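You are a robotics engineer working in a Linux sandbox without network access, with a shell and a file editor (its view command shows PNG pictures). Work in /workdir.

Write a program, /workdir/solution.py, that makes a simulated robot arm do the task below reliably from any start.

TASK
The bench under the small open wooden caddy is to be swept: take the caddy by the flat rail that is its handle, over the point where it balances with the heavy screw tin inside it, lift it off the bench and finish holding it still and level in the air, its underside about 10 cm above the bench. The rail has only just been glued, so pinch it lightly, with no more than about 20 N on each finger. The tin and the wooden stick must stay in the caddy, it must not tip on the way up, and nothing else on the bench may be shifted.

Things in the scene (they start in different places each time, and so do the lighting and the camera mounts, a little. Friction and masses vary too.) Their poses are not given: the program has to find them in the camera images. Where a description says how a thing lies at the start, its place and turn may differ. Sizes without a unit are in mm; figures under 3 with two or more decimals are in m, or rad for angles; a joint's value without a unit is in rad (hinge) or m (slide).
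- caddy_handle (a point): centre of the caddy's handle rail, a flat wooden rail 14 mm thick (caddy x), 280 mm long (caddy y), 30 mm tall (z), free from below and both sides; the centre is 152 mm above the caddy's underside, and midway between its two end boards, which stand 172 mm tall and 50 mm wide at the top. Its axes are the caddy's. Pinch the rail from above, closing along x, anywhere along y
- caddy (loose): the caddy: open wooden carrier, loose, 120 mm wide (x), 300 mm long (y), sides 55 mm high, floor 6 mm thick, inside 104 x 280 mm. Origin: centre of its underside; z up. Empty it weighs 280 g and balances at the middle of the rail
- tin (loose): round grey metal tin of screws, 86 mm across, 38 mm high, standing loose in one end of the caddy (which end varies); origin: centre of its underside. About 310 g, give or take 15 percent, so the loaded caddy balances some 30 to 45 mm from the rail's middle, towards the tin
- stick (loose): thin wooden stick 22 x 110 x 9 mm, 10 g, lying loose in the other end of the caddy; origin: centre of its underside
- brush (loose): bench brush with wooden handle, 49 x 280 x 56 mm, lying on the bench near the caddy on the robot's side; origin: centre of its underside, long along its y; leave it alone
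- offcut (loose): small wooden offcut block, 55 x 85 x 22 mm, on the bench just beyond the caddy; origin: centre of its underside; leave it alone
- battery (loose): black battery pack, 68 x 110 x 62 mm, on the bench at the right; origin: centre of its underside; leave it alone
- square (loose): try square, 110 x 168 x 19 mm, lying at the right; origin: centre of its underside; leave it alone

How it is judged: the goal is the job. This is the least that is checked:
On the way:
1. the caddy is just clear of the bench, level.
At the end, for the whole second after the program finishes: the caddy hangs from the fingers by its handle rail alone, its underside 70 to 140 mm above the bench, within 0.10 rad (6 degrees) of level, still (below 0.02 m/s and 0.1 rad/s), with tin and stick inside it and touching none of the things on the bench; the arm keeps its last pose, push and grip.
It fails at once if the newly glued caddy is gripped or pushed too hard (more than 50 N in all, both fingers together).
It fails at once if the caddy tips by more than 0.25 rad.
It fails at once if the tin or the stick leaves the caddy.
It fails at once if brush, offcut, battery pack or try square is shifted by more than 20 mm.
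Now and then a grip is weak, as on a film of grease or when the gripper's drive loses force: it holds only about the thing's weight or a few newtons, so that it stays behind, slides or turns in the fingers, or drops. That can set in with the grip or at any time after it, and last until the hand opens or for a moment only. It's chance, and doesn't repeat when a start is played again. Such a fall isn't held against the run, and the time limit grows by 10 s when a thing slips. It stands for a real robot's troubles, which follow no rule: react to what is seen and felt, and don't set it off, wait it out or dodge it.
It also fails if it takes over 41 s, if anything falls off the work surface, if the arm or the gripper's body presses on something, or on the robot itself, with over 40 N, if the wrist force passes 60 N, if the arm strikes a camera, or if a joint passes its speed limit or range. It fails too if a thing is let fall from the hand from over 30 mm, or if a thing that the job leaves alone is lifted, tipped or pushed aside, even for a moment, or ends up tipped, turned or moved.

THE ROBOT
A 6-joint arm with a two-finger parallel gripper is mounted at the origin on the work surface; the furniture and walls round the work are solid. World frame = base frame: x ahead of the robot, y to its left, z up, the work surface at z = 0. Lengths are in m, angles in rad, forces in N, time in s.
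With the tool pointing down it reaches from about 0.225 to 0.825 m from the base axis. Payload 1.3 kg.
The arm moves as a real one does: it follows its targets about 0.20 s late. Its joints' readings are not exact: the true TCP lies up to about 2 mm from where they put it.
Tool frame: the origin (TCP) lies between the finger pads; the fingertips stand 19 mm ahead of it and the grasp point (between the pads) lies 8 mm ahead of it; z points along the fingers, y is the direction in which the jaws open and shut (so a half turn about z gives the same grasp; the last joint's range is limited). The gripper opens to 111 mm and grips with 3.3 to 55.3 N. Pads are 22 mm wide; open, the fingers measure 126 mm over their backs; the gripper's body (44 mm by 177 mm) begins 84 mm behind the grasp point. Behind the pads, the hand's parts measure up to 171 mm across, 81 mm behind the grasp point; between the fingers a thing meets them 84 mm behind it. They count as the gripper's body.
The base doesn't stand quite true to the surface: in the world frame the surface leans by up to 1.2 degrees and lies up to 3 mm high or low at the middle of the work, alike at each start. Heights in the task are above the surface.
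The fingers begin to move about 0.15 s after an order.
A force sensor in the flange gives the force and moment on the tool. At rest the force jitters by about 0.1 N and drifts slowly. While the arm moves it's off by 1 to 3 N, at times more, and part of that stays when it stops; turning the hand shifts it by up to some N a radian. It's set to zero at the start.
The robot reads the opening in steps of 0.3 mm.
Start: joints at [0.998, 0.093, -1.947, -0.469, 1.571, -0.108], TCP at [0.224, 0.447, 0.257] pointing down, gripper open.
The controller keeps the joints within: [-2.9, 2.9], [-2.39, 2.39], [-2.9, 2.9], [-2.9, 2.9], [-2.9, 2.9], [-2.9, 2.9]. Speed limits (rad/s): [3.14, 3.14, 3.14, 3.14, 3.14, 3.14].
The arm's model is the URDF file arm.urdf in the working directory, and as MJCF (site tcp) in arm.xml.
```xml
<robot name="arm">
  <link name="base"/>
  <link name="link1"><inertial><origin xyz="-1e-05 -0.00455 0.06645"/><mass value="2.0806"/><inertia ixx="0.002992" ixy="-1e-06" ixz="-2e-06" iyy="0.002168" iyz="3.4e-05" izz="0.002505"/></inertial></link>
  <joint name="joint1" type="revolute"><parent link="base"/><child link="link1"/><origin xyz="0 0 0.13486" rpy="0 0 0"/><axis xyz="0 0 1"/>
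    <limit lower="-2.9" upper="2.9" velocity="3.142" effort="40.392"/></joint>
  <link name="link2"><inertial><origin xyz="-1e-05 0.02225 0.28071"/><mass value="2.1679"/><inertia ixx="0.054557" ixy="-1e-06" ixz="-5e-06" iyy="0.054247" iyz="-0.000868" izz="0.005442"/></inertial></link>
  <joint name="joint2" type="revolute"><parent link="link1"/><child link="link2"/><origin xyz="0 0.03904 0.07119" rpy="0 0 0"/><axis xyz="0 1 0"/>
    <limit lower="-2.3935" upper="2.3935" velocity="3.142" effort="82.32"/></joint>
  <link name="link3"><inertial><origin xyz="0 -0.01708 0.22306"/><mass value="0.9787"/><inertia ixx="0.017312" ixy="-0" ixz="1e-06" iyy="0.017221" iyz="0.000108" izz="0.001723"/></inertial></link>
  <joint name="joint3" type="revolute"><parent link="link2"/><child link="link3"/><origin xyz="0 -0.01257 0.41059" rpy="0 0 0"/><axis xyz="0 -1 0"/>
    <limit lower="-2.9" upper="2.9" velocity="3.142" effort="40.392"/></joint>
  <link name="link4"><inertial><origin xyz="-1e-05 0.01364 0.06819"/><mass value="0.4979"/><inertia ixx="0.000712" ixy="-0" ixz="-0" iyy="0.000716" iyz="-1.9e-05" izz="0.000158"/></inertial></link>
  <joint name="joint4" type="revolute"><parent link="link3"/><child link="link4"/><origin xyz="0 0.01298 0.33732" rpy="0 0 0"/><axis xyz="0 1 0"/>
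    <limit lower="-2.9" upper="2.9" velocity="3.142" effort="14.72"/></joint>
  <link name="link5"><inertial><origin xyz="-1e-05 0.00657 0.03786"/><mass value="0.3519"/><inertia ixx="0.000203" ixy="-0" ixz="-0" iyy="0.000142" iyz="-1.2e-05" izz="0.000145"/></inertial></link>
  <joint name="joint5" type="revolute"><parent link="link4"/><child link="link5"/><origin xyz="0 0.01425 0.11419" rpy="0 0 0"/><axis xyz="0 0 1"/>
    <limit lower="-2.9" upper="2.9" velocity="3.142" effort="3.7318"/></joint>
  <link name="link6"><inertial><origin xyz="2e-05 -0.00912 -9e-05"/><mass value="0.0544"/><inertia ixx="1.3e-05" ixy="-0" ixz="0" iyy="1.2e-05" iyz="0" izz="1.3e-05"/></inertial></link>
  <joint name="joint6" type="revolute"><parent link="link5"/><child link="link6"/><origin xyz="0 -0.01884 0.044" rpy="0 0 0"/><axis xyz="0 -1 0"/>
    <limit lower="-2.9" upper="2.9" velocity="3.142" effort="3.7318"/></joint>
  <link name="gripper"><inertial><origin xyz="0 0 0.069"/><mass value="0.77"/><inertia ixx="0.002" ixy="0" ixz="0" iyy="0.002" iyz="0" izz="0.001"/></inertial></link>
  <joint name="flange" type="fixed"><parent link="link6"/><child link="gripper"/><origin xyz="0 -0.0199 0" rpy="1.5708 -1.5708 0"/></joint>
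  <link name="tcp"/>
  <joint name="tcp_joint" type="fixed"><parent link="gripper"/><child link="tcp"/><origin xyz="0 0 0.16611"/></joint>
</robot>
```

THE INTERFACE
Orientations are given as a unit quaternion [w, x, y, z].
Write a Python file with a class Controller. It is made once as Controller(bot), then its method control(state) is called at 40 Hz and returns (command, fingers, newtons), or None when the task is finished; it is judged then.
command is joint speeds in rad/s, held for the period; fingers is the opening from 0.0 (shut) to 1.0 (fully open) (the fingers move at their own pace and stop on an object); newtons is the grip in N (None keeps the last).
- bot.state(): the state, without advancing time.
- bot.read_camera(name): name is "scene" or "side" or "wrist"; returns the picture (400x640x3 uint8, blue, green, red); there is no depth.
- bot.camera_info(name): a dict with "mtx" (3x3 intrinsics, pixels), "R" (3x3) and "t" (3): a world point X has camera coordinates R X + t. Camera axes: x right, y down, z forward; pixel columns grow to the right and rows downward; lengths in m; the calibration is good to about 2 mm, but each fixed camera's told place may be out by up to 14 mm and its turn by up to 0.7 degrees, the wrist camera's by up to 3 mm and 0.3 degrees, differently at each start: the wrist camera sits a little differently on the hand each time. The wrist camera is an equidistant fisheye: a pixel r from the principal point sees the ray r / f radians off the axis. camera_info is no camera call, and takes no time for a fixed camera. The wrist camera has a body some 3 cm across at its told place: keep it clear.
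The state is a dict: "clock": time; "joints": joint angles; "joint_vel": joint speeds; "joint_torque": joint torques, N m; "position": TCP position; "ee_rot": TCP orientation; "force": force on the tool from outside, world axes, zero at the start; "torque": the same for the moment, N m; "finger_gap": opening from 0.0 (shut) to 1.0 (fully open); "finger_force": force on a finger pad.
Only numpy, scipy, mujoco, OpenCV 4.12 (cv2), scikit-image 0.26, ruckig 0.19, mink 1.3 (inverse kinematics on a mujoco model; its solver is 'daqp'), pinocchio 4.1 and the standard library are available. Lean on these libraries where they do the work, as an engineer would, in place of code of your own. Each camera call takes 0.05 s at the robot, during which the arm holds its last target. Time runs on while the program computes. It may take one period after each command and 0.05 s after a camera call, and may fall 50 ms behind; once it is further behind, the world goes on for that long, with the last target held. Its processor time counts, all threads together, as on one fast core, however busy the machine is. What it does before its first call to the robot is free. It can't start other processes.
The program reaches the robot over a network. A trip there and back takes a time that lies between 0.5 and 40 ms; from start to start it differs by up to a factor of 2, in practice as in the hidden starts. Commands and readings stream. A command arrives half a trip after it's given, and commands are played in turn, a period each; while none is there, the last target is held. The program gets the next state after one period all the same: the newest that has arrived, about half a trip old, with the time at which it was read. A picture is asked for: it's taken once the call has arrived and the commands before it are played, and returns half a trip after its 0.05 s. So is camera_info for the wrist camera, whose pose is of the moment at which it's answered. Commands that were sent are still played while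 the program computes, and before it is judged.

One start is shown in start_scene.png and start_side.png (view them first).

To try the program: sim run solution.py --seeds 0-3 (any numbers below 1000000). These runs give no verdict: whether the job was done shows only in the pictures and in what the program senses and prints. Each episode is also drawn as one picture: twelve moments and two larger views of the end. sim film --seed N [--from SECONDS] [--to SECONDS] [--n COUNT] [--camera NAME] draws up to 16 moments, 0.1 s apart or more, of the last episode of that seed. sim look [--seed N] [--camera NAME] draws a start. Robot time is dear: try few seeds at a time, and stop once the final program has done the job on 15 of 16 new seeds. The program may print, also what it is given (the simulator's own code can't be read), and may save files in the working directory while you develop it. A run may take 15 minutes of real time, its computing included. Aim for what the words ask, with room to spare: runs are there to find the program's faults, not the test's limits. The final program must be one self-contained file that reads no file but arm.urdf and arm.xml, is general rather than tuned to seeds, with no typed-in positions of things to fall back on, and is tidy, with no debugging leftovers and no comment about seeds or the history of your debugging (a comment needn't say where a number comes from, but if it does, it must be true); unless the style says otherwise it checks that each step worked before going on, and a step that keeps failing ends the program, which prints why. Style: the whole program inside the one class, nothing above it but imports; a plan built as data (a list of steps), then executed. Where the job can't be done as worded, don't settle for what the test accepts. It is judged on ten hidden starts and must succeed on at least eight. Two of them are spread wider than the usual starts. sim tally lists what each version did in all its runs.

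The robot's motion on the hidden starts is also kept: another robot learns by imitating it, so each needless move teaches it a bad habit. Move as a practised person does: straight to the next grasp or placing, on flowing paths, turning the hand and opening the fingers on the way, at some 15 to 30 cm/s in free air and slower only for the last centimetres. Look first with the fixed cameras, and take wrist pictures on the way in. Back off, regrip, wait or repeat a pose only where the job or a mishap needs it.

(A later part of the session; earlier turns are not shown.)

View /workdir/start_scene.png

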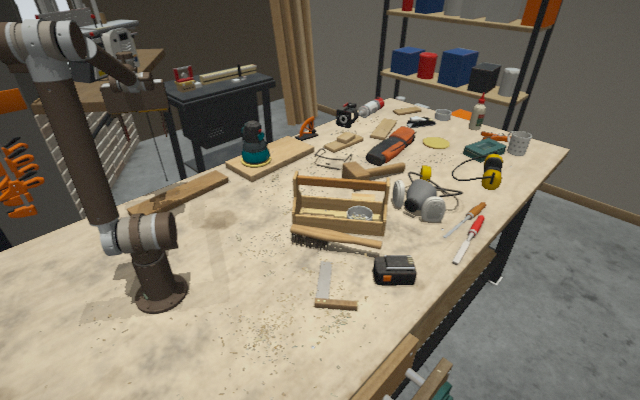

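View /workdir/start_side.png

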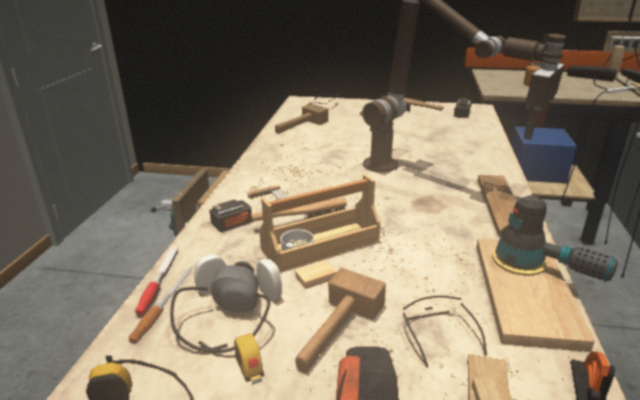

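```bash
cd /workdir; cat > solution.py <<'E'
from collections import Counter, namedtuple

import cv2
import mujoco
import numpy as np
from ruckig import InputParameter, Ruckig, Trajectory
from scipy.ndimage import map_coordinates
from scipy.spatial.transform import Rotation


class Controller:
    """Lifts the caddy by its rail, over the balance point, and holds it level.

    The fixed cameras place the caddy roughly; wrist pictures taken on the way in
    place it and the tin closely. The job is a list of steps. Each is a generator
    of commands that raises Fault if its check fails, and the fault names the
    steps that put things right before the job is taken up again.
    """

    Step = namedtuple("Step", "name action args", defaults=[()])
    # Frame of the caddy at its rail's centre, and the tin's (x, y) in that frame.
    Caddy = namedtuple("Caddy", "pos rot tin")
    # One picture. hand is (position, rotation, opening), or None for a fixed camera.
    View = namedtuple("View", "colour redness warmth mtx R t hand")

    class Fault(Exception):
        """A failed check: why, and the name of the remedy."""

        def __init__(self, why, remedy):
            super().__init__(why)
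            self.remedy = remedy

    # The caddy; heights are measured from the rail's centre.
    RAIL_HEIGHT = 0.152
    RAIL_HALF = np.array([0.007, 0.140, 0.015])
    BOARD_TOP = 0.172 - RAIL_HEIGHT
    WALL_X, WALL_TOP = 0.060, 0.055 - RAIL_HEIGHT
    TIN_RADIUS, TIN_FOOT, TIN_RIM = 0.043, 0.006 - RAIL_HEIGHT, 0.044 - RAIL_HEIGHT
    CADDY_MASS, TIN_MASS, STICK_MASS = 0.280, 0.310, 0.010
    MASS = CADDY_MASS + TIN_MASS + STICK_MASS
    WEIGHT = 9.81 * MASS
    PENDULUM = 0.11         # roughly how far the centre of mass hangs below the rail
    RAIL, END, WALL, TIN = range(4)

    # The robot.
    DT = 0.025
    LAG = 0.19
    STROKE = 0.111
    JOINT_SPEED = 2.0
    REACH = (0.225, 0.825)

    # The job.
    GRIP = 17.0
    OPENING = 0.060
    TCP_ABOVE_RAIL = 0.002
    CLEAR, HEIGHT = 0.014, 0.102
    LOOK_HEIGHT = 0.150
    MAX_SLIDE, MAX_TILT, MAX_IMBALANCE = 0.007, 0.05, 0.013
    TRIES = 4

    # Spread allowed in a fit: shift xyz, turn xyz (caddy axes), tin xy.
    ON_BENCH = np.array([0.03, 0.03, 0.003, 0.01, 0.01, 0.1, 0.006, 0.03])
    NEARBY = np.array([0.01, 0.002, 0.003, 0.01, 0.01, 0.05, 0.004, 0.004])
    IN_HAND = np.array([0.002, 0.002, 0.02, 0.1, 0.02, 0.02, 0.001, 0.001])

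    def __init__(self, bot):
        self.bot = bot
        self.model = mujoco.MjModel.from_xml_path("arm.xml")
        self.data = mujoco.MjData(self.model)
        self.log_level = np.log(np.arange(256, dtype=np.float32) + 8)

        Step = self.Step
        survey = Step("survey", self.survey)
        release = Step("release", self.release)
        carry = [
            Step("pinch", self.pinch),
            Step("ease off the bench", self.lift, (self.CLEAR, 0.05)),
            Step("check weight and balance", self.check_balance),
            Step("lift", self.lift, (self.HEIGHT, 0.15)),
            Step("check the hold", self.check_hold),
        ]
        self.plan = [survey, Step("reach", self.reach, (0.28, (0.135, 0.06))), *carry]
        self.remedies = {
            "survey": self.plan,
            "regrip": [Step("set down", self.set_down), release,
                       Step("reseat", self.reseat), *carry],
            "find": [release, Step("back off", self.back_off), survey,
                     Step("reach", self.reach, (0.15, (np.inf, 0.06))), *carry],
        }

        self.state = bot.state()
        self.history = [self.state]
        self.opening = self.STROKE
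        self.joints = self.state["joints"].copy()   # sum of the commands sent
        self.lagged = self.joints.copy()            # where they should have the arm by now
        self.drift = np.zeros(6)                    # how far the arm sits from that
        self.goal_pos, self.goal_rot = self.hand()

        mount = bot.camera_info("wrist")
        self.wrist_mtx = np.asarray(mount["mtx"])
        self.wrist_R = mount["R"] @ self.goal_rot
        self.wrist_t = mount["R"] @ self.goal_pos + mount["t"]

        self.caddy = None
        self.views = []
        self.trim = 0.0     # correction of the balance point, learnt from a trial lift
        self.commands = self.execute()

    def control(self, state):
        self.state = state
        self.history = self.history[-40:] + [state]
        return next(self.commands, None)

    def execute(self):
        steps, faults = list(self.plan), Counter()
        while steps:
            step = steps.pop(0)
            try:
                yield from step.action(*step.args)
            except self.Fault as fault:
                faults[step.name] += 1
                print(f"{self.state['clock']:.1f} s, {step.name}: {fault}")
                if faults[step.name] >= self.TRIES:
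                    print(f"Giving up: '{step.name}' failed {self.TRIES} times.")
                    if fault.remedy == "regrip":
                        yield from self.set_down()
                        yield from self.release()
                    return
                steps = list(self.remedies[fault.remedy])

    # ------------------------------------------------------------------ steps

    def survey(self):
        """Place the caddy, and tell which end the tin is in, with the fixed cameras."""
        views = [self.picture(name) for name in ("scene", "side")]
        sightings, contrast = self.find_rail(views)
        if contrast < 0.04:
            raise self.Fault("no handle rail in the fixed cameras' pictures", "survey")
        tin = self.find_tin(views, sightings)
        self.caddy = self.Caddy(np.mean([c.pos for c in sightings], axis=0), sightings[0].rot, tin)
        self.views, self.trim = [], 0.0
        yield self.command(self.goal_pos, self.goal_rot)

    def reach(self, speed, look_distances):
        """Swing in over the rail and down round it, looking on the way."""
        self.opening = self.OPENING
        looks = list(look_distances)
        target, _ = self.grasp_pose()
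        span = np.linalg.norm((target - self.goal_pos)[:2])
        over = target + [0, 0, min(0.05 + 0.5 * span, 0.20)]
        lead = 0.5 * (self.goal_pos + target)
        lead[2] = max(self.goal_pos[2] - 0.05, over[2] - 0.06)
        for command in self.move(self.grasp_pose, speed, 0.4, via=(lead, over)):
            yield command
            self.guard_contact()
            if looks and np.linalg.norm(self.state["position"] - self.grasp_pose()[0]) < looks[0]:
                looks.pop(0)
                self.look()
        yield from self.arrive()

    def reseat(self):
        """Line the open fingers up again on a caddy that has just been set down."""
        view = self.picture("wrist")
        self.caddy, seen = self.fit(self.upright(self.caddy), [view], self.NEARBY, (16, 8, 4))
        if seen[self.RAIL] < 12 or seen[self.TIN] < 4 or self.tilt(self.caddy.rot) > self.MAX_TILT:
            raise self.Fault("the caddy is not where it was set down", "find")
        for command in self.move(self.grasp_pose, 0.08, 0.4):
            yield command
            self.guard_contact()
        yield from self.arrive()

    def pinch(self):
        """Close on the rail and note how the caddy sits in the hand."""
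        self.opening = 0.0
        self.unloaded = self.wrench()
        for tick in range(80):
            yield self.command(self.goal_pos, self.goal_rot)
            if tick < 6:    # the fingers have not reached the rail yet
                self.unloaded = self.wrench()
            gaps = [s["finger_gap"] * self.STROKE for s in self.history[-4:]]
            if gaps[-1] < 0.025 and np.ptp(gaps) < 0.0005:
                break
        if abs(self.gap() - 2 * self.RAIL_HALF[0]) > 0.005:
            raise self.Fault(f"the fingers stopped at {self.gap() * 1e3:.0f} mm, not on the rail", "find")
        view = self.picture("wrist")
        self.caddy, seen = self.fit(self.caddy, [view], self.NEARBY, (10, 5, 3))
        if seen[self.RAIL] < 12:
            raise self.Fault("the rail is not seen between the fingers", "find")
        self.seat = self.held = self.to_hand(self.caddy, view)
        self.bench_pos = view.hand[0]
        self.slide = self.lean = 0.0

    def lift(self, height, speed):
        """Raise the caddy's underside to the height, feeling for the loss of its weight."""
        rise = self.bench_pos[2] + height + self.slide - self.goal_pos[2]
        pose = self.goal_pos + [0, 0, rise], self.goal_rot
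        for command in self.move(lambda: pose, speed, 0.35):
            yield command
            self.guard_load()

    def check_balance(self):
        """With the caddy just clear of the bench: is it carried, level and balanced?"""
        yield from self.pause(0.3)
        force, moment = np.split(self.wrench() - self.unloaded, 2)
        self.inspect()
        if -force[2] < 0.5 * self.WEIGHT:
            raise self.Fault(f"the hand carries only {-force[2]:.1f} N", "regrip")
        self.guard_slide()
        imbalance = -moment @ self.caddy.rot[:, 0] / self.WEIGHT
        if abs(imbalance) > self.MAX_IMBALANCE or abs(self.lean) > self.MAX_TILT:
            shift = imbalance - self.PENDULUM * self.lean
            self.trim += np.clip(shift, -0.03, 0.03)
            raise self.Fault(f"the balance point is {shift * 1e3:+.0f} mm along the rail", "regrip")

    def check_hold(self):
        """Finish when two successive pictures show the caddy level, still and high enough."""
        yield from self.pause(0.15)
        self.inspect()
        for _ in range(8):
            self.guard_slide()
            if abs(self.lean) > self.MAX_TILT:
                raise self.Fault(f"the caddy has turned {self.lean:+.2f} rad in the fingers", "regrip")
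            slide, lean = self.slide, self.lean
            yield from self.pause(0.25)
            self.inspect()
            if abs(self.slide - slide) < 0.001 and abs(self.lean - lean) < 0.008:
                print(f"Holding the caddy {self.clearance() * 1e3:.0f} mm above the bench, "
                      f"{self.tilt(self.caddy.rot):.3f} rad from level.")
                return
        raise self.Fault("the caddy does not come to rest", "regrip")

    def set_down(self):
        """Lower the caddy until the bench takes its weight or it is all but down."""
        for margin, speed in ((0.012, 0.15), (0.001, 0.025)):
            drop = self.goal_pos[2] - (self.state["position"][2] - self.clearance() + margin)
            if drop <= 0:
                continue
            pose = self.goal_pos - [0, 0, drop], self.goal_rot
            for command in self.move(lambda: pose, speed, 0.5, linger=0.25):
                yield command
                if self.load() < -2.0:
                    self.goal_pos = self.state["position"].copy()
                    return
            self.inspect()

    def release(self):
        self.opening = self.OPENING
        for _ in range(60):
            yield self.command(self.goal_pos, self.goal_rot)
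            if self.gap() > self.OPENING - 0.004:
                return
        raise self.Fault("the fingers do not open", "find")

    def back_off(self):
        """Rise straight up to where the wrist camera sees the caddy from end to end."""
        top = np.append(self.goal_pos[:2], self.RAIL_HEIGHT + self.LOOK_HEIGHT)
        pose = top, self.goal_rot
        yield from self.move(lambda: pose, 0.2, 0.6, linger=0.1)

    # ----------------------------------------------------------------- checks

    def wrench(self, count=8):
        return np.mean([np.append(s["force"], s["torque"]) for s in self.history[-count:]], axis=0)

    def gap(self):
        return self.state["finger_gap"] * self.STROKE

    def load(self, count=2):
        """The weight on the hand since the pinch."""
        return self.unloaded[2] - self.wrench(count)[2]

    def clearance(self):
        """Height of the caddy's lowest corner above the bench."""
        rise = self.state["position"][2] - self.bench_pos[2]
        return rise - self.slide - self.RAIL_HALF[1] * abs(self.lean)

    def guard_contact(self):
        if np.linalg.norm(self.wrench(3)[:3]) > 12.0:
            self.goal_pos = self.state["position"].copy()
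            raise self.Fault("the open hand has run into something", "find")

    def guard_load(self):
        if self.gap() < self.RAIL_HALF[0]:
            raise self.Fault("the rail has slipped out of the fingers", "find")
        if self.clearance() > 0.02 and self.load(6) < 0.3 * self.WEIGHT:
            self.inspect()
            self.guard_slide()

    def guard_slide(self):
        if self.slide > self.MAX_SLIDE:
            raise self.Fault(f"the rail has slid {self.slide * 1e3:.0f} mm in the fingers", "regrip")

    def look(self):
        """Refine the caddy on the bench with one more wrist picture."""
        view = self.picture("wrist")
        caddy = self.caddy
        if not self.views:
            caddy = self.find_rail_near(caddy, view)
            caddy = caddy._replace(tin=self.find_tin([view], [caddy]))
        self.views.append(view)
        windows = (16, 8, 4, 3) if len(self.views) == 1 else (8, 4, 3)
        caddy, seen = self.fit(caddy, self.views, self.ON_BENCH, windows)
        if seen[self.RAIL] < 12 or seen[self.END] < 2 or seen[self.TIN] < 8:
            raise self.Fault("the wrist camera does not show the rail, its end and the tin", "find")
        self.caddy = caddy

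    def inspect(self):
        """Measure how far the caddy has slid down and turned in the fingers since the pinch."""
        view = self.picture("wrist")
        pos, rot, _ = view.hand
        guess = self.Caddy(pos + rot @ self.held.pos, rot @ self.held.rot, self.held.tin)
        self.caddy, seen = self.fit(guess, [view], self.IN_HAND, (12, 6, 3, 3))
        if seen[self.RAIL] < 12 or self.gap() < self.RAIL_HALF[0]:
            raise self.Fault("the rail is no longer between the fingers", "find")
        self.held = self.to_hand(self.caddy, view)
        self.slide = (self.held.rot.T @ self.held.pos - self.seat.rot.T @ self.seat.pos)[2] * -1
        self.lean = Rotation.from_matrix(self.seat.rot.T @ self.held.rot).as_rotvec()[0]

    # ----------------------------------------------------------------- motion

    def hand(self, joints=None):
        """Position and rotation of the TCP, by default as the joints read now."""
        self.data.qpos[:] = self.state["joints"] if joints is None else joints
        mujoco.mj_kinematics(self.model, self.data)
        return self.data.site_xpos[0].copy(), self.data.site_xmat[0].reshape(3, 3).copy()

    def grasp_pose(self):
        """TCP over the balance point, pointing down, jaws across the rail."""
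        caddy = self.caddy
        along = caddy.tin[1] * (self.TIN_MASS - self.STICK_MASS) / self.MASS + self.trim
        pos = caddy.pos + caddy.rot @ [0, along, self.TCP_ABOVE_RAIL]
        return pos, self.upright(caddy).rot @ [[0, 1, 0], [1, 0, 0], [0, 0, -1]]

    def command(self, pos, rot):
        """Joint speeds that take the arm's target to the pose in one period."""
        self.goal_pos, self.goal_rot = pos, rot
        joints, jacobian = self.joints + self.drift, np.zeros((6, 6))
        for _ in range(3):
            now_pos, now_rot = self.hand(joints)
            mujoco.mj_comPos(self.model, self.data)
            mujoco.mj_jacSite(self.model, self.data, jacobian[:3], jacobian[3:], 0)
            error = np.append(pos - now_pos, Rotation.from_matrix(rot @ now_rot.T).as_rotvec())
            joints = joints + np.linalg.lstsq(jacobian, error, rcond=1e-2)[0]
        joints = np.clip(joints, *(self.model.jnt_range.T * 0.98))

        elapsed = self.state["clock"] - self.history[-2]["clock"]
        self.lagged += (self.joints - self.lagged) * (1 - np.exp(-elapsed / self.LAG))
        if self.opening > 0:    # the arm keeps its own pose while it grips
            trust = 1 / (1 + (self.state["joint_vel"] / 0.4) ** 2)
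            self.drift += 0.08 * trust * (self.state["joints"] - self.lagged - self.drift)

        speeds = (joints - self.drift - self.joints) / self.DT
        speeds /= max(1.0, np.abs(speeds).max() / self.JOINT_SPEED)
        self.joints = self.joints + speeds * self.DT
        return speeds, self.opening / self.STROKE, self.GRIP

    def move(self, target, speed, acceleration, via=None, linger=0.0):
        """Follow a Bezier curve to target(), easing in any change of it on the way."""
        start_pos, start_rot = self.goal_pos, Rotation.from_matrix(self.goal_rot)

        def aim():
            pos, rot = target()
            return np.append(pos, (Rotation.from_matrix(rot) * start_rot.inv()).as_rotvec())

        first = aim()
        end = first[:3]
        via = via or (start_pos + (end - start_pos) / 3, end - (end - start_pos) / 3)
        u = np.linspace(0, 1, 400)[:, None]
        curve = ((1 - u) ** 3 * start_pos + 3 * (1 - u) ** 2 * u * via[0]
                 + 3 * (1 - u) * u ** 2 * via[1] + u ** 3 * end)
        arc = np.append(0, np.cumsum(np.linalg.norm(np.diff(curve, axis=0), axis=1)))
        length = max(arc[-1], 0.1 * np.linalg.norm(first[3:]), 1e-4)

        limits, timing = InputParameter(1), Trajectory(1)
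        limits.target_position = [length]
        limits.max_velocity, limits.max_acceleration, limits.max_jerk = [speed], [acceleration], [3.0]
        Ruckig(1).calculate(limits, timing)

        eased = change = np.zeros(6)
        for time in np.arange(self.DT, timing.duration + linger + self.DT, self.DT):
            share = timing.at_time(min(time, timing.duration))[0][0] / length
            eased = eased + 0.35 * (aim() - first - eased)
            change = change + 0.35 * (eased - change)
            pos = np.array([np.interp(share * arc[-1], arc, axis) for axis in curve.T])
            turned = np.sin(0.5 * np.pi * min(share / 0.85, 1.0))
            rot = Rotation.from_rotvec(turned * first[3:] + change[3:]) * start_rot
            yield self.command(pos + change[:3], rot.as_matrix())

    def arrive(self):
        """Let the arm catch up with the grasp pose; the rest settles as the fingers close."""
        pos, rot = self.grasp_pose()
        for _ in range(60):
            across, along, up = np.abs(self.caddy.rot.T @ (self.state["position"] - pos))
            if across < 0.003 and along < 0.005 and up < 0.010:
                self.goal_pos, self.goal_rot = pos, rot
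                return
            yield self.command(self.goal_pos + 0.35 * (pos - self.goal_pos), rot)
            self.guard_contact()
        raise self.Fault("the hand does not get to the rail", "find")

    def pause(self, seconds):
        for _ in range(round(seconds / self.DT)):
            yield self.command(self.goal_pos, self.goal_rot)
            self.guard_load()

    # ------------------------------------------------------------- perception

    @staticmethod
    def tilt(rot):
        return np.arccos(min(rot[2, 2], 1.0))

    @staticmethod
    def upright(caddy):
        yaw = np.arctan2(caddy.rot[1, 0], caddy.rot[0, 0])
        return caddy._replace(rot=Rotation.from_euler("z", yaw).as_matrix())

    @staticmethod
    def to_hand(caddy, view):
        pos, rot, _ = view.hand
        return caddy._replace(pos=rot.T @ (caddy.pos - pos), rot=rot.T @ caddy.rot)

    def picture(self, name):
        """Take a picture. The rail stands out in its redness, the grey tin in its warmth."""
        before = self.bot.state()
        image = self.bot.read_camera(name)
        if name == "wrist":
            after = self.bot.state()
            share = np.clip(1 - 0.05 / (after["clock"] - before["clock"]), 0, 1)
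            pos, rot = self.hand(before["joints"] + share * (after["joints"] - before["joints"]))
            R = self.wrist_R @ rot.T
            camera = self.wrist_mtx, R, self.wrist_t - R @ pos, (pos, rot, before["finger_gap"] * self.STROKE)
        else:
            info = self.bot.camera_info(name)
            camera = *(np.asarray(info[key]) for key in ("mtx", "R", "t")), None
        blue, green, red = cv2.split(cv2.LUT(cv2.GaussianBlur(image, (0, 0), 0.8), self.log_level))
        return self.View(image, red - green, 0.5 * (red + green) - blue, *camera)

    @staticmethod
    def project(view, points):
        ray = points @ view.R.T + view.t
        if view.hand is None:
            scale = 1 / np.maximum(ray[..., 2], 1e-3)
        else:
            off_axis = np.hypot(ray[..., 0], ray[..., 1]) + 1e-9
            scale = np.arctan2(off_axis, ray[..., 2]) / off_axis
        return ray[..., :2] * scale[..., None] * np.diag(view.mtx)[:2] + view.mtx[:2, 2]

    @staticmethod
    def sample(image, pixels):
        return map_coordinates(image, [pixels[..., 1], pixels[..., 0]], np.float32, order=1, mode="nearest")

    def visible(self, view, points):
        """Which points lie in the picture and are not behind the hand."""
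        pixels = self.project(view, points)
        inside = np.all((pixels > 4) & (pixels < np.array(view.redness.shape[::-1]) - 5), axis=-1)
        if view.hand is None:
            return inside
        pos, rot, gap = view.hand
        eye = -self.wrist_R.T @ self.wrist_t
        ray = (points - pos) @ rot - eye
        slope = ray / np.minimum(ray[..., :1], -1e-6)
        inside &= eye[2] + slope[..., 2] * (0.024 - eye[0]) > -0.080
        for face in (0.014, -0.014):
            _, y, z = np.moveaxis(eye + slope * (face - eye[0]), -1, 0)
            outside_pad = np.abs(y) - gap / 2
            inside &= ~((z < 0.026) & (outside_pad > -0.005) & (outside_pad < 0.03 - 0.7 * z))
        return inside

    def find_rail(self, views):
        """Search top-down maps at the rail's height for a red bar that all views agree on.

        Returns the caddy as each view has it, and the bar's mean contrast.
        """
        cell, half, slack = 0.004, 150, 6
        size = (2 * half + 1,) * 2
        origin = np.array([np.mean(self.REACH), 0.0]) - cell * half
        x, y = np.meshgrid(*(o + cell * np.arange(size[0]) for o in origin))
        plane = np.dstack([x, y, np.full(size, self.RAIL_HEIGHT)])
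        maps = [cv2.remap(v.redness, self.project(v, plane).astype(np.float32), None, cv2.INTER_LINEAR)
                for v in views]
        radius = np.hypot(x, y)
        allowed = (radius > self.REACH[0]) & (radius < self.REACH[1]) & (x > 0.1)
        for view in views:
            allowed &= self.visible(view, plane)

        best = -np.inf, None, None, None
        for yaw in np.arange(-90.0, 90.0, 3.0):
            turn = cv2.getRotationMatrix2D((half, half), yaw, 1)
            scores = []
            for top_down in maps:
                strip = cv2.blur(cv2.warpAffine(top_down, turn, size, borderValue=1.0), (3, 17))
                ridge = strip - np.maximum(np.roll(strip, 10, 1), np.roll(strip, -10, 1))
                quarters = np.array([np.roll(ridge, k, 0) for k in (-26, -9, 9, 26)]).clip(max=0.2)
                scores.append(0.5 * (quarters.min(axis=0) + quarters.mean(axis=0)))
            near = [cv2.dilate(s, np.ones((2 * slack + 1,) * 2)) for s in scores]
            agreed = 0.5 * (np.mean(near, axis=0) + np.min(near, axis=0))
            mask = cv2.warpAffine(allowed.astype(np.uint8), turn, size)
            _, score, _, where = cv2.minMaxLoc(agreed, mask)
            if score > best[0]:
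                best = score, yaw, where, scores

        score, yaw, where, scores = best
        rot = Rotation.from_euler("z", yaw, degrees=True).as_matrix()
        sightings = []
        for own in scores:
            window = cv2.getRectSubPix(own, (2 * slack + 1,) * 2, where)
            peak = np.add(where, cv2.minMaxLoc(window)[3]) - slack - half
            centre = origin + cell * (half + rot[:2, :2] @ peak)
            sightings.append(self.Caddy(np.append(centre, self.RAIL_HEIGHT), rot, np.zeros(2)))
        return sightings, score

    def find_rail_near(self, caddy, view):
        """Shift and turn a rough estimate onto the rail in a wrist picture."""
        across, yaw, along, flank = np.meshgrid(
            np.arange(-0.048, 0.049, 0.003), np.arange(-0.15, 0.151, 0.03),
            np.linspace(-0.11, 0.11, 12), (0.0, -0.018, 0.018), indexing="ij")
        local = np.stack([across + flank - yaw * along, along, np.full_like(along, 0.008)], axis=-1)
        points = caddy.pos + local @ caddy.rot.T
        redness = self.sample(view.redness, self.project(view, points))
        ridge = np.minimum(redness[..., 0] - redness[..., 1:].max(axis=-1), 0.2)
        score = np.sum(ridge * self.visible(view, points[..., 0, :]), axis=-1)
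        best = np.unravel_index(score.argmax(), score.shape) + (0, 0)
        caddy = self.nudge(caddy, np.array([across[best], 0, 0, 0, 0, yaw[best], 0, 0]))

        along = np.arange(-0.2, 0.2001, 0.002)
        points = caddy.pos + np.outer(along, caddy.rot[:, 1]) + 0.013 * caddy.rot[:, 2]
        redness, seen = self.sample(view.redness, self.project(view, points)), self.visible(view, points)
        if not seen.any():
            return caddy
        on_rail = seen * np.clip(redness - 0.75 * np.median(redness[seen]), -0.05, 0.05)
        shifts = np.arange(-0.05, 0.0501, 0.002)
        score = (np.abs(along - shifts[:, None]) < self.RAIL_HALF[1]) @ on_rail - 0.2 * np.abs(shifts)
        return caddy._replace(pos=caddy.pos + shifts[score.argmax()] * caddy.rot[:, 1])

    def find_tin(self, views, sightings):
        """The place in the caddy where a tin-sized disc looks greyest."""
        places = np.outer((-1, 1), np.arange(0.045, 0.1, 0.004)).ravel()
        angles = np.linspace(0, 2 * np.pi, 16, endpoint=False)
        disc = np.concatenate([np.c_[r * np.cos(angles), r * np.sin(angles), np.full(16, self.TIN_RIM)]
                               for r in (0.02, 0.029, 0.038)])
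        local = disc + places[:, None, None] * [0, 1, 0]
        score = np.zeros(len(places))
        for view, caddy in zip(views, sightings):
            points = caddy.pos + local @ caddy.rot.T
            warmth, seen = self.sample(view.warmth, self.project(view, points)), self.visible(view, points)
            grey = np.clip(1 - warmth / (0.6 * np.percentile(warmth, 75)), 0, 1)
            score += np.sum(grey * seen, axis=1) / (seen.sum(axis=1) + 8)
        return np.array([0.0, places[score.argmax()]])

    def nudge(self, caddy, step):
        return self.Caddy(caddy.pos + caddy.rot @ step[:3],
                          caddy.rot @ cv2.Rodrigues(step[3:6])[0], caddy.tin + step[6:])

    def place(self, caddy, points, parts):
        """World positions of outline points; those of the tin are given from its axis."""
        return caddy.pos + (points + np.outer(parts == self.TIN, np.append(caddy.tin, 0))) @ caddy.rot.T

    def outline(self, caddy, view):
        """Points on the outlines of rail, walls and tin, their outward directions and parts."""
        eye = caddy.rot.T @ (-view.R.T @ view.t - caddy.pos)
        half_x, half_y, half_z = self.RAIL_HALF
        rows = []
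        for side in (-1, 1):
            z = -half_z if side * eye[0] > half_x else half_z
            rows += [(side * half_x, y, z, side, 0, 0, self.RAIL) for y in np.linspace(-0.125, 0.125, 36)]
            z = self.BOARD_TOP if side * eye[1] > half_y else half_z
            rows += [(x, side * half_y, z, 0, side, 0, self.END) for x in (-0.003, -0.001, 0.001, 0.003)]
            z = -self.RAIL_HEIGHT if side * eye[0] > self.WALL_X else self.WALL_TOP
            rows += [(side * self.WALL_X, y, z, side, 0, 0, self.WALL) for y in np.linspace(-0.12, 0.12, 24)]
        for angle in np.linspace(0, 2 * np.pi, 48, endpoint=False):
            out = np.array([np.cos(angle), np.sin(angle)])
            z = self.TIN_FOOT if out @ (eye[:2] - caddy.tin) > self.TIN_RADIUS else self.TIN_RIM
            rows.append((*(self.TIN_RADIUS * out), z, *out, 0, self.TIN))
        rows = np.array(rows)
        points, outward, parts = rows[:, :3], rows[:, 3:6], rows[:, 6].astype(int)

        world = self.place(caddy, points, parts)
        local = (world - caddy.pos) @ caddy.rot

        def x_at(z):
            return eye[0] + (local[:, 0] - eye[0]) * (z - eye[2]) / (local[:, 2] - eye[2])

        crossing = np.array([x_at(half_z), x_at(-half_z)])
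        behind_rail = (crossing.min(axis=0) < half_x + 0.003) & (crossing.max(axis=0) > -half_x - 0.003)
        behind_wall = np.abs(x_at(self.WALL_TOP)) > self.WALL_X - 0.009
        keep = self.visible(view, world) & ~(behind_rail & (parts >= self.WALL))
        keep &= ~(behind_wall & (parts == self.TIN))
        return points[keep], outward[keep], parts[keep]

    def find_edges(self, caddy, view, window):
        """Search across each outline for its edge, up to window pixels away."""
        points, outward, parts = self.outline(caddy, view)
        pixels, beyond, beside = (self.project(view, self.place(caddy, points + 0.001 * d, parts))
                                  for d in (0, outward, np.cross(outward, [0, 0, 1])))
        normals = (beside - pixels) @ [[0, 1], [-1, 0]]
        normals *= (np.sign(np.sum(normals * (beyond - pixels), axis=1)) / np.linalg.norm(normals, axis=1))[:, None]

        offsets = np.arange(-window - 2, window + 3)
        lines = pixels[:, None] + offsets[:, None] * normals[:, None]
        profile = np.where((parts <= self.END)[:, None], self.sample(view.redness, lines),
                           0.5 * self.sample(view.warmth, lines))
        profile[parts == self.TIN] *= -1
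        fall, offsets = profile[:, :-4] - profile[:, 4:], offsets[2:-2]
        best = np.argmax(fall * (1 - 0.3 * (offsets / window) ** 2), axis=1)
        edges = pixels + offsets[best, None] * normals

        # Sub-pixel place: where the colour is halfway between those on either side.
        lines = edges[:, None] + np.arange(-3, 4)[:, None] * normals[:, None]
        colours = np.stack([self.sample(view.colour[..., c], lines) for c in range(3)], axis=-1)
        colours -= colours[:, -1:].copy()
        contrast = np.sum(colours[:, 0] ** 2, axis=1) + 1e-6
        inner = np.clip(np.einsum("nkc,nc->nk", colours, colours[:, 0]) / contrast[:, None], 0, 1)
        edges += (inner.sum(axis=1) - 3.5)[:, None] * normals

        keep = (fall[np.arange(len(best)), best] > 0.03) & (contrast > 15 ** 2)
        return points[keep], parts[keep], edges[keep], normals[keep]

    def fit(self, prior, views, spread, windows):
        """Fit the caddy's outline to the pictures by robust Gauss-Newton steps.

        Returns the caddy and, for each part, how many edge points agree with it.
        """
        step = np.zeros(8)
        for window in windows:
            found = [self.find_edges(self.nudge(prior, step), view, window) for view in views]

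            def misses(trial):
                caddy = self.nudge(prior, trial)
                return np.concatenate([
                    np.sum((self.project(view, self.place(caddy, points, parts)) - edges) * normals, axis=1)
                    for view, (points, parts, edges, normals) in zip(views, found)])

            miss = misses(step)
            jacobian = np.column_stack([(misses(step + 1e-5 * d) - miss) / 1e-5 for d in np.eye(8)])
            update = np.zeros(8)
            for scale in np.geomspace(0.5 * window, 0.7, 6):
                weighted = jacobian.T / (1 + ((miss + jacobian @ update) / scale) ** 2) / 2.0 ** 2
                update = -np.linalg.solve(weighted @ jacobian + np.diag(spread ** -2.0),
                                          weighted @ miss + step / spread ** 2)
            step = step + update
        parts = np.concatenate([f[1] for f in found])
        return self.nudge(prior, step), np.bincount(parts[np.abs(misses(step)) < 1.5], minlength=4)
E
cat > dev/off.py <<'E'
import sys;sys.path.insert(0,'.')
import pickle,glob,cv2,numpy as np,time
from solution import Controller,Rotation
np.set_printoptions(precision=4,suppress=True,linewidth=180)
class Bot:
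    def __init__(s,st,w): s.st=st;s.w=w
    def state(s): return s.st
    def camera_info(s,n): return s.w if n=='wrist' else s.p[2]
    def read_camera(s,n): s.st=s.p[4];return s.p[1]
def view(c,p,share=None):
    c.bot.p=p;c.bot.st=p[3]
    if share is not None:
        a=dict(p[3]);a['joints']=p[3]['joints']+share*(p[4]['joints']-p[3]['joints']);b=dict(a);b['clock']+=.05
        c.bot.p=(p[0],p[1],p[2],a,b);c.bot.st=a
    return c.picture(p[0])
def desc(k): return np.r_[k.pos*1e3,Rotation.from_matrix(k.rot).as_euler('ZXY',degrees=True),k.tin*1e3].round(1)
def draw(c,k,v,z=2):
    im=cv2.resize(v.colour,None,fx=z,fy=z,interpolation=cv2.INTER_CUBIC)
    P,_,parts=c.outline(k,v)
    for u in c.project(v,c.place(k,P,parts)): cv2.circle(im,tuple(np.round((u+.5)*z-.5).astype(int)),1,(255,0,0),-1)
    for u in c.find_edges(k,v,3)[2]: cv2.circle(im,tuple(np.round((u+.5)*z-.5).astype(int)),1,(0,255,0),-1)
    return im
def grid(ims,c):
    ims=ims+[ims[0]*0]*(-len(ims)%c);return np.vstack([np.hstack(ims[i:i+c]) for i in range(0,len(ims),c)])
if __name__=='__main__':
  for f in sorted(glob.glob('data/g_*')):
    d=pickle.load(open(f,'rb'));c=Controller(Bot(d['state'],d['wrist'][1]))
    V=[view(c,(n,*d[n],d['state'],d['state'])) for n in('scene','side')];t=time.time()
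    S,sc=c.find_rail(V);print(round(sc,3),[desc(k)[[0,1,3]] for k in S],c.find_tin(V,S),[c.find_tin([v],[k])[1] for v,k in zip(V,S)],time.time()-t)
  ims=[]
  for f in sorted(glob.glob('data/f_*')):
    d=pickle.load(open(f,'rb'));P=d['pics'];c=Controller(Bot(P[2][5],P[2][2]))
    V=[view(c,p) for p in P[:2]];S,sc=c.find_rail(V);k0=c.Caddy(np.mean([k.pos for k in S],0),S[0].rot,c.find_tin(V,S));print('coarse',desc(k0))
    for j in range(5,11):
      for sh in((0,.5,1) if j in(5,6,9) else (0,)):
        t=time.time();v=view(c,P[j],sh);k=c.find_rail_near(k0,v);k=k._replace(tin=c.find_tin([v],[k]));k1=k
        k,seen=c.fit(k,[v],c.ON_BENCH,(16,8,4,3));print(j,sh,desc(k1)[[0,1,3,7]],desc(k),seen,round(time.time()-t,3))
      if j in(6,7,10):ims.append(draw(c,k,v)[:700,380:1020])
  cv2.imwrite('pics/a.png',grid(ims,3))
E
OMP_NUM_THREADS=1 python3 dev/off.py
```

View /workdir/pics/a.png

```text
0.2 [array([  76. , -604.3,  -87. ]), array([  76. , -604.3,  -87. ])] [0.    0.097] [np.float64(0.09700000000000004), np.float64(0.06900000000000002)] 0.1878061294555664
0.2 [array([  76. , -604.3,  -87. ]), array([  76. , -604.3,  -87. ])] [0.    0.093] [np.float64(0.09300000000000004), np.float64(0.05700000000000001)] 0.19504213333129883
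0.2 [array([  76. , -604.3,  -87. ]), array([  76. , -604.3,  -87. ])] [0.    0.053] [np.float64(0.09700000000000004), np.float64(0.049)] 0.19063520431518555
0.2 [array([  76. , -604.3,  -87. ]), array([  76. , -604.3,  -87. ])] [0.    0.097] [np.float64(0.09700000000000004), np.float64(-0.045)] 0.18713045120239258
0.2 [array([  80. , -604.1,  -87. ]), array([  80. , -604.1,  -87. ])] [0.    0.097] [np.float64(0.09700000000000004), np.float64(0.053000000000000005)] 0.18668317794799805
0.2 [array([  76. , -604.3,  -87. ]), array([  76. , -604.3,  -87. ])] [0.    0.093] [np.float64(0.09300000000000004), np.float64(0.06500000000000002)] 0.19040250778198242
0.2 [array([  76. , -604.3,  -87. ]), array([  76. , -604.3,  -87. ])] [0.    0.097] [np.float64(0.09700000000000004), np.float64(-0.045)] 0.19396567344665527
0.2 [array([  76. , -604.3,  -87. ]), array([  76. , -604.3,  -87. ])] [0.    0.097] [np.float64(0.09700000000000004), np.float64(-0.049)] 0.1909799575805664
coarse [  76.  -604.3  152.   -87.     0.     0.     0.    93. ]
5 0 [  73.5 -556.4  -95.6  -45. ] [  73.5 -556.4  152.   -95.6    0.     0.     0.   -45. ] [0 0 0 0] 0.012
5 0.5 [  73.5 -556.4  -95.6  -45. ] [  73.5 -556.4  152.   -95.6    0.     0.     0.   -45. ] [0 0 0 0] 0.01
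5 1 [  73.5 -556.4  -95.6  -45. ] [  73.5 -556.4  152.   -95.6    0.     0.     0.   -45. ] [0 0 0 0] 0.01
6 0 [  73.5 -556.4  -95.6  -45. ] [  73.5 -556.4  152.   -95.6    0.     0.     0.   -45. ] [0 0 0 0] 0.01
6 0.5 [  73.5 -556.4  -95.6  -45. ] [  73.5 -556.4  152.   -95.6    0.     0.     0.   -45. ] [0 0 0 0] 0.01
6 1 [  73.5 -556.4  -95.6  -45. ] [  73.5 -556.4  152.   -95.6    0.     0.     0.   -45. ] [0 0 0 0] 0.01
7 0 [  73.5 -556.4  -95.6  -45. ] [  73.5 -556.4  152.   -95.6    0.     0.     0.   -45. ] [0 0 0 0] 0.01
8 0 [  73.5 -556.4  -95.6  -45. ] [  73.5 -556.4  152.   -95.6    0.     0.     0.   -45. ] [0 0 0 0] 0.011
9 0 [  73.5 -556.4  -95.6  -45. ] [  73.5 -556.4  152.   -95.6    0.     0.     0.   -45. ] [0 0 0 0] 0.012
9 0.5 [  73.5 -556.4  -95.6  -45. ] [  73.5 -556.4  152.   -95.6    0.     0.     0.   -45. ] [0 0 0 0] 0.01
9 1 [  73.5 -556.4  -95.6  -45. ] [  73.5 -556.4  152.   -95.6    0.     0.     0.   -45. ] [0 0 0 0] 0.009
10 0 [  73.5 -556.4  -95.6  -45. ] [  73.5 -556.4  152.   -95.6    0.     0.     0.   -45. ] [0 0 0 0] 0.011
coarse [  76.  -604.3  152.   -87.     0.     0.     0.    93. ]
5 0 [  73.5 -556.4  -95.6  -45. ] [  73.5 -556.4  152.   -95.6    0.     0.     0.   -45. ] [0 0 0 0] 0.011
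5 0.5 [  73.5 -556.4  -95.6  -45. ] [  73.5 -556.4  152.   -95.6    0.     0.     0.   -45. ] [0 0 0 0] 0.01
5 1 [  73.5 -556.4  -95.6  -45. ] [  73.5 -556.4  152.   -95.6    0.     0.     0.   -45. ] [0 0 0 0] 0.01
6 0 [  73.5 -556.4  -95.6  -45. ] [  73.5 -556.4  152.   -95.6    0.     0.     0.   -45. ] [0 0 0 0] 0.01
6 0.5 [  73.5 -556.4  -95.6  -45. ] [  73.5 -556.4  152.   -95.6    0.     0.     0.   -45. ] [0 0 0 0] 0.011
6 1 [  73.5 -556.4  -95.6  -45. ] [  73.5 -556.4  152.   -95.6    0.     0.     0.   -45. ] [0 0 0 0] 0.011
7 0 [  73.5 -556.4  -95.6  -45. ] [  73.5 -556.4  152.   -95.6    0.     0.     0.   -45. ] [0 0 0 0] 0.01
8 0 [  73.5 -556.4  -95.6  -45. ] [  73.5 -556.4  152.   -95.6    0.     0.     0.   -45. ] [0 0 0 0] 0.012
9 0 [  73.5 -556.4  -95.6  -45. ] [  73.5 -556.4  152.   -95.6    0.     0.     0.   -45. ] [0 0 0 0] 0.011
9 0.5 [  73.5 -556.4  -95.6  -45. ] [  73.5 -556.4  152.   -95.6    0.     0.     0.   -45. ] [0 0 0 0] 0.01
9 1 [  73.5 -556.4  -95.6  -45. ] [  73.5 -556.4  152.   -95.6    0.     0.     0.   -45. ] [0 0 0 0] 0.01
10 0 [  73.5 -556.4  -95.6  -45. ] [  73.5 -556.4  152.   -95.6    0.     0.     0.   -45. ] [0 0 0 0] 0.01
coarse [  76.  -604.3  152.   -87.     0.     0.     0.    97. ]
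5 0 [  73.5 -556.4  -95.6  -45. ] [  73.5 -556.4  152.   -95.6    0.     0.     0.   -45. ] [0 0 0 0] 0.01
5 0.5 [  73.5 -556.4  -95.6  -45. ] [  73.5 -556.4  152.   -95.6    0.     0.     0.   -45. ] [0 0 0 0] 0.01
5 1 [  73.5 -556.4  -95.6  -45. ] [  73.5 -556.4  152.   -95.6    0.     0.     0.   -45. ] [0 0 0 0] 0.011
6 0 [  73.5 -556.4  -95.6  -45. ] [  73.5 -556.4  152.   -95.6    0.     0.     0.   -45. ] [0 0 0 0] 0.012
6 0.5 [  73.5 -556.4  -95.6  -45. ] [  73.5 -556.4  152.   -95.6    0.     0.     0.   -45. ] [0 0 0 0] 0.01
6 1 [  73.5 -556.4  -95.6  -45. ] [  73.5 -556.4  152.   -95.6    0.     0.     0.   -45. ] [0 0 0 0] 0.01
7 0 [  73.5 -556.4  -95.6  -45. ] [  73.5 -556.4  152.   -95.6    0.     0.     0.   -45. ] [0 0 0 0] 0.01
8 0 [  73.5 -556.4  -95.6  -45. ] [  73.5 -556.4  152.   -95.6    0.     0.     0.   -45. ] [0 0 0 0] 0.013
9 0 [  73.5 -556.4  -95.6  -45. ] [  73.5 -556.4  152.   -95.6    0.     0.     0.   -45. ] [0 0 0 0] 0.011
9 0.5 [  73.5 -556.4  -95.6  -45. ] [  73.5 -556.4  152.   -95.6    0.     0.     0.   -45. ] [0 0 0 0] 0.01
9 1 [  73.5 -556.4  -95.6  -45. ] [  73.5 -556.4  152.   -95.6    0.     0.     0.   -45. ] [0 0 0 0] 0.011
10 0 [  73.5 -556.4  -95.6  -45. ] [  73.5 -556.4  152.   -95.6    0.     0.     0.   -45. ] [0 0 0 0] 0.01
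```

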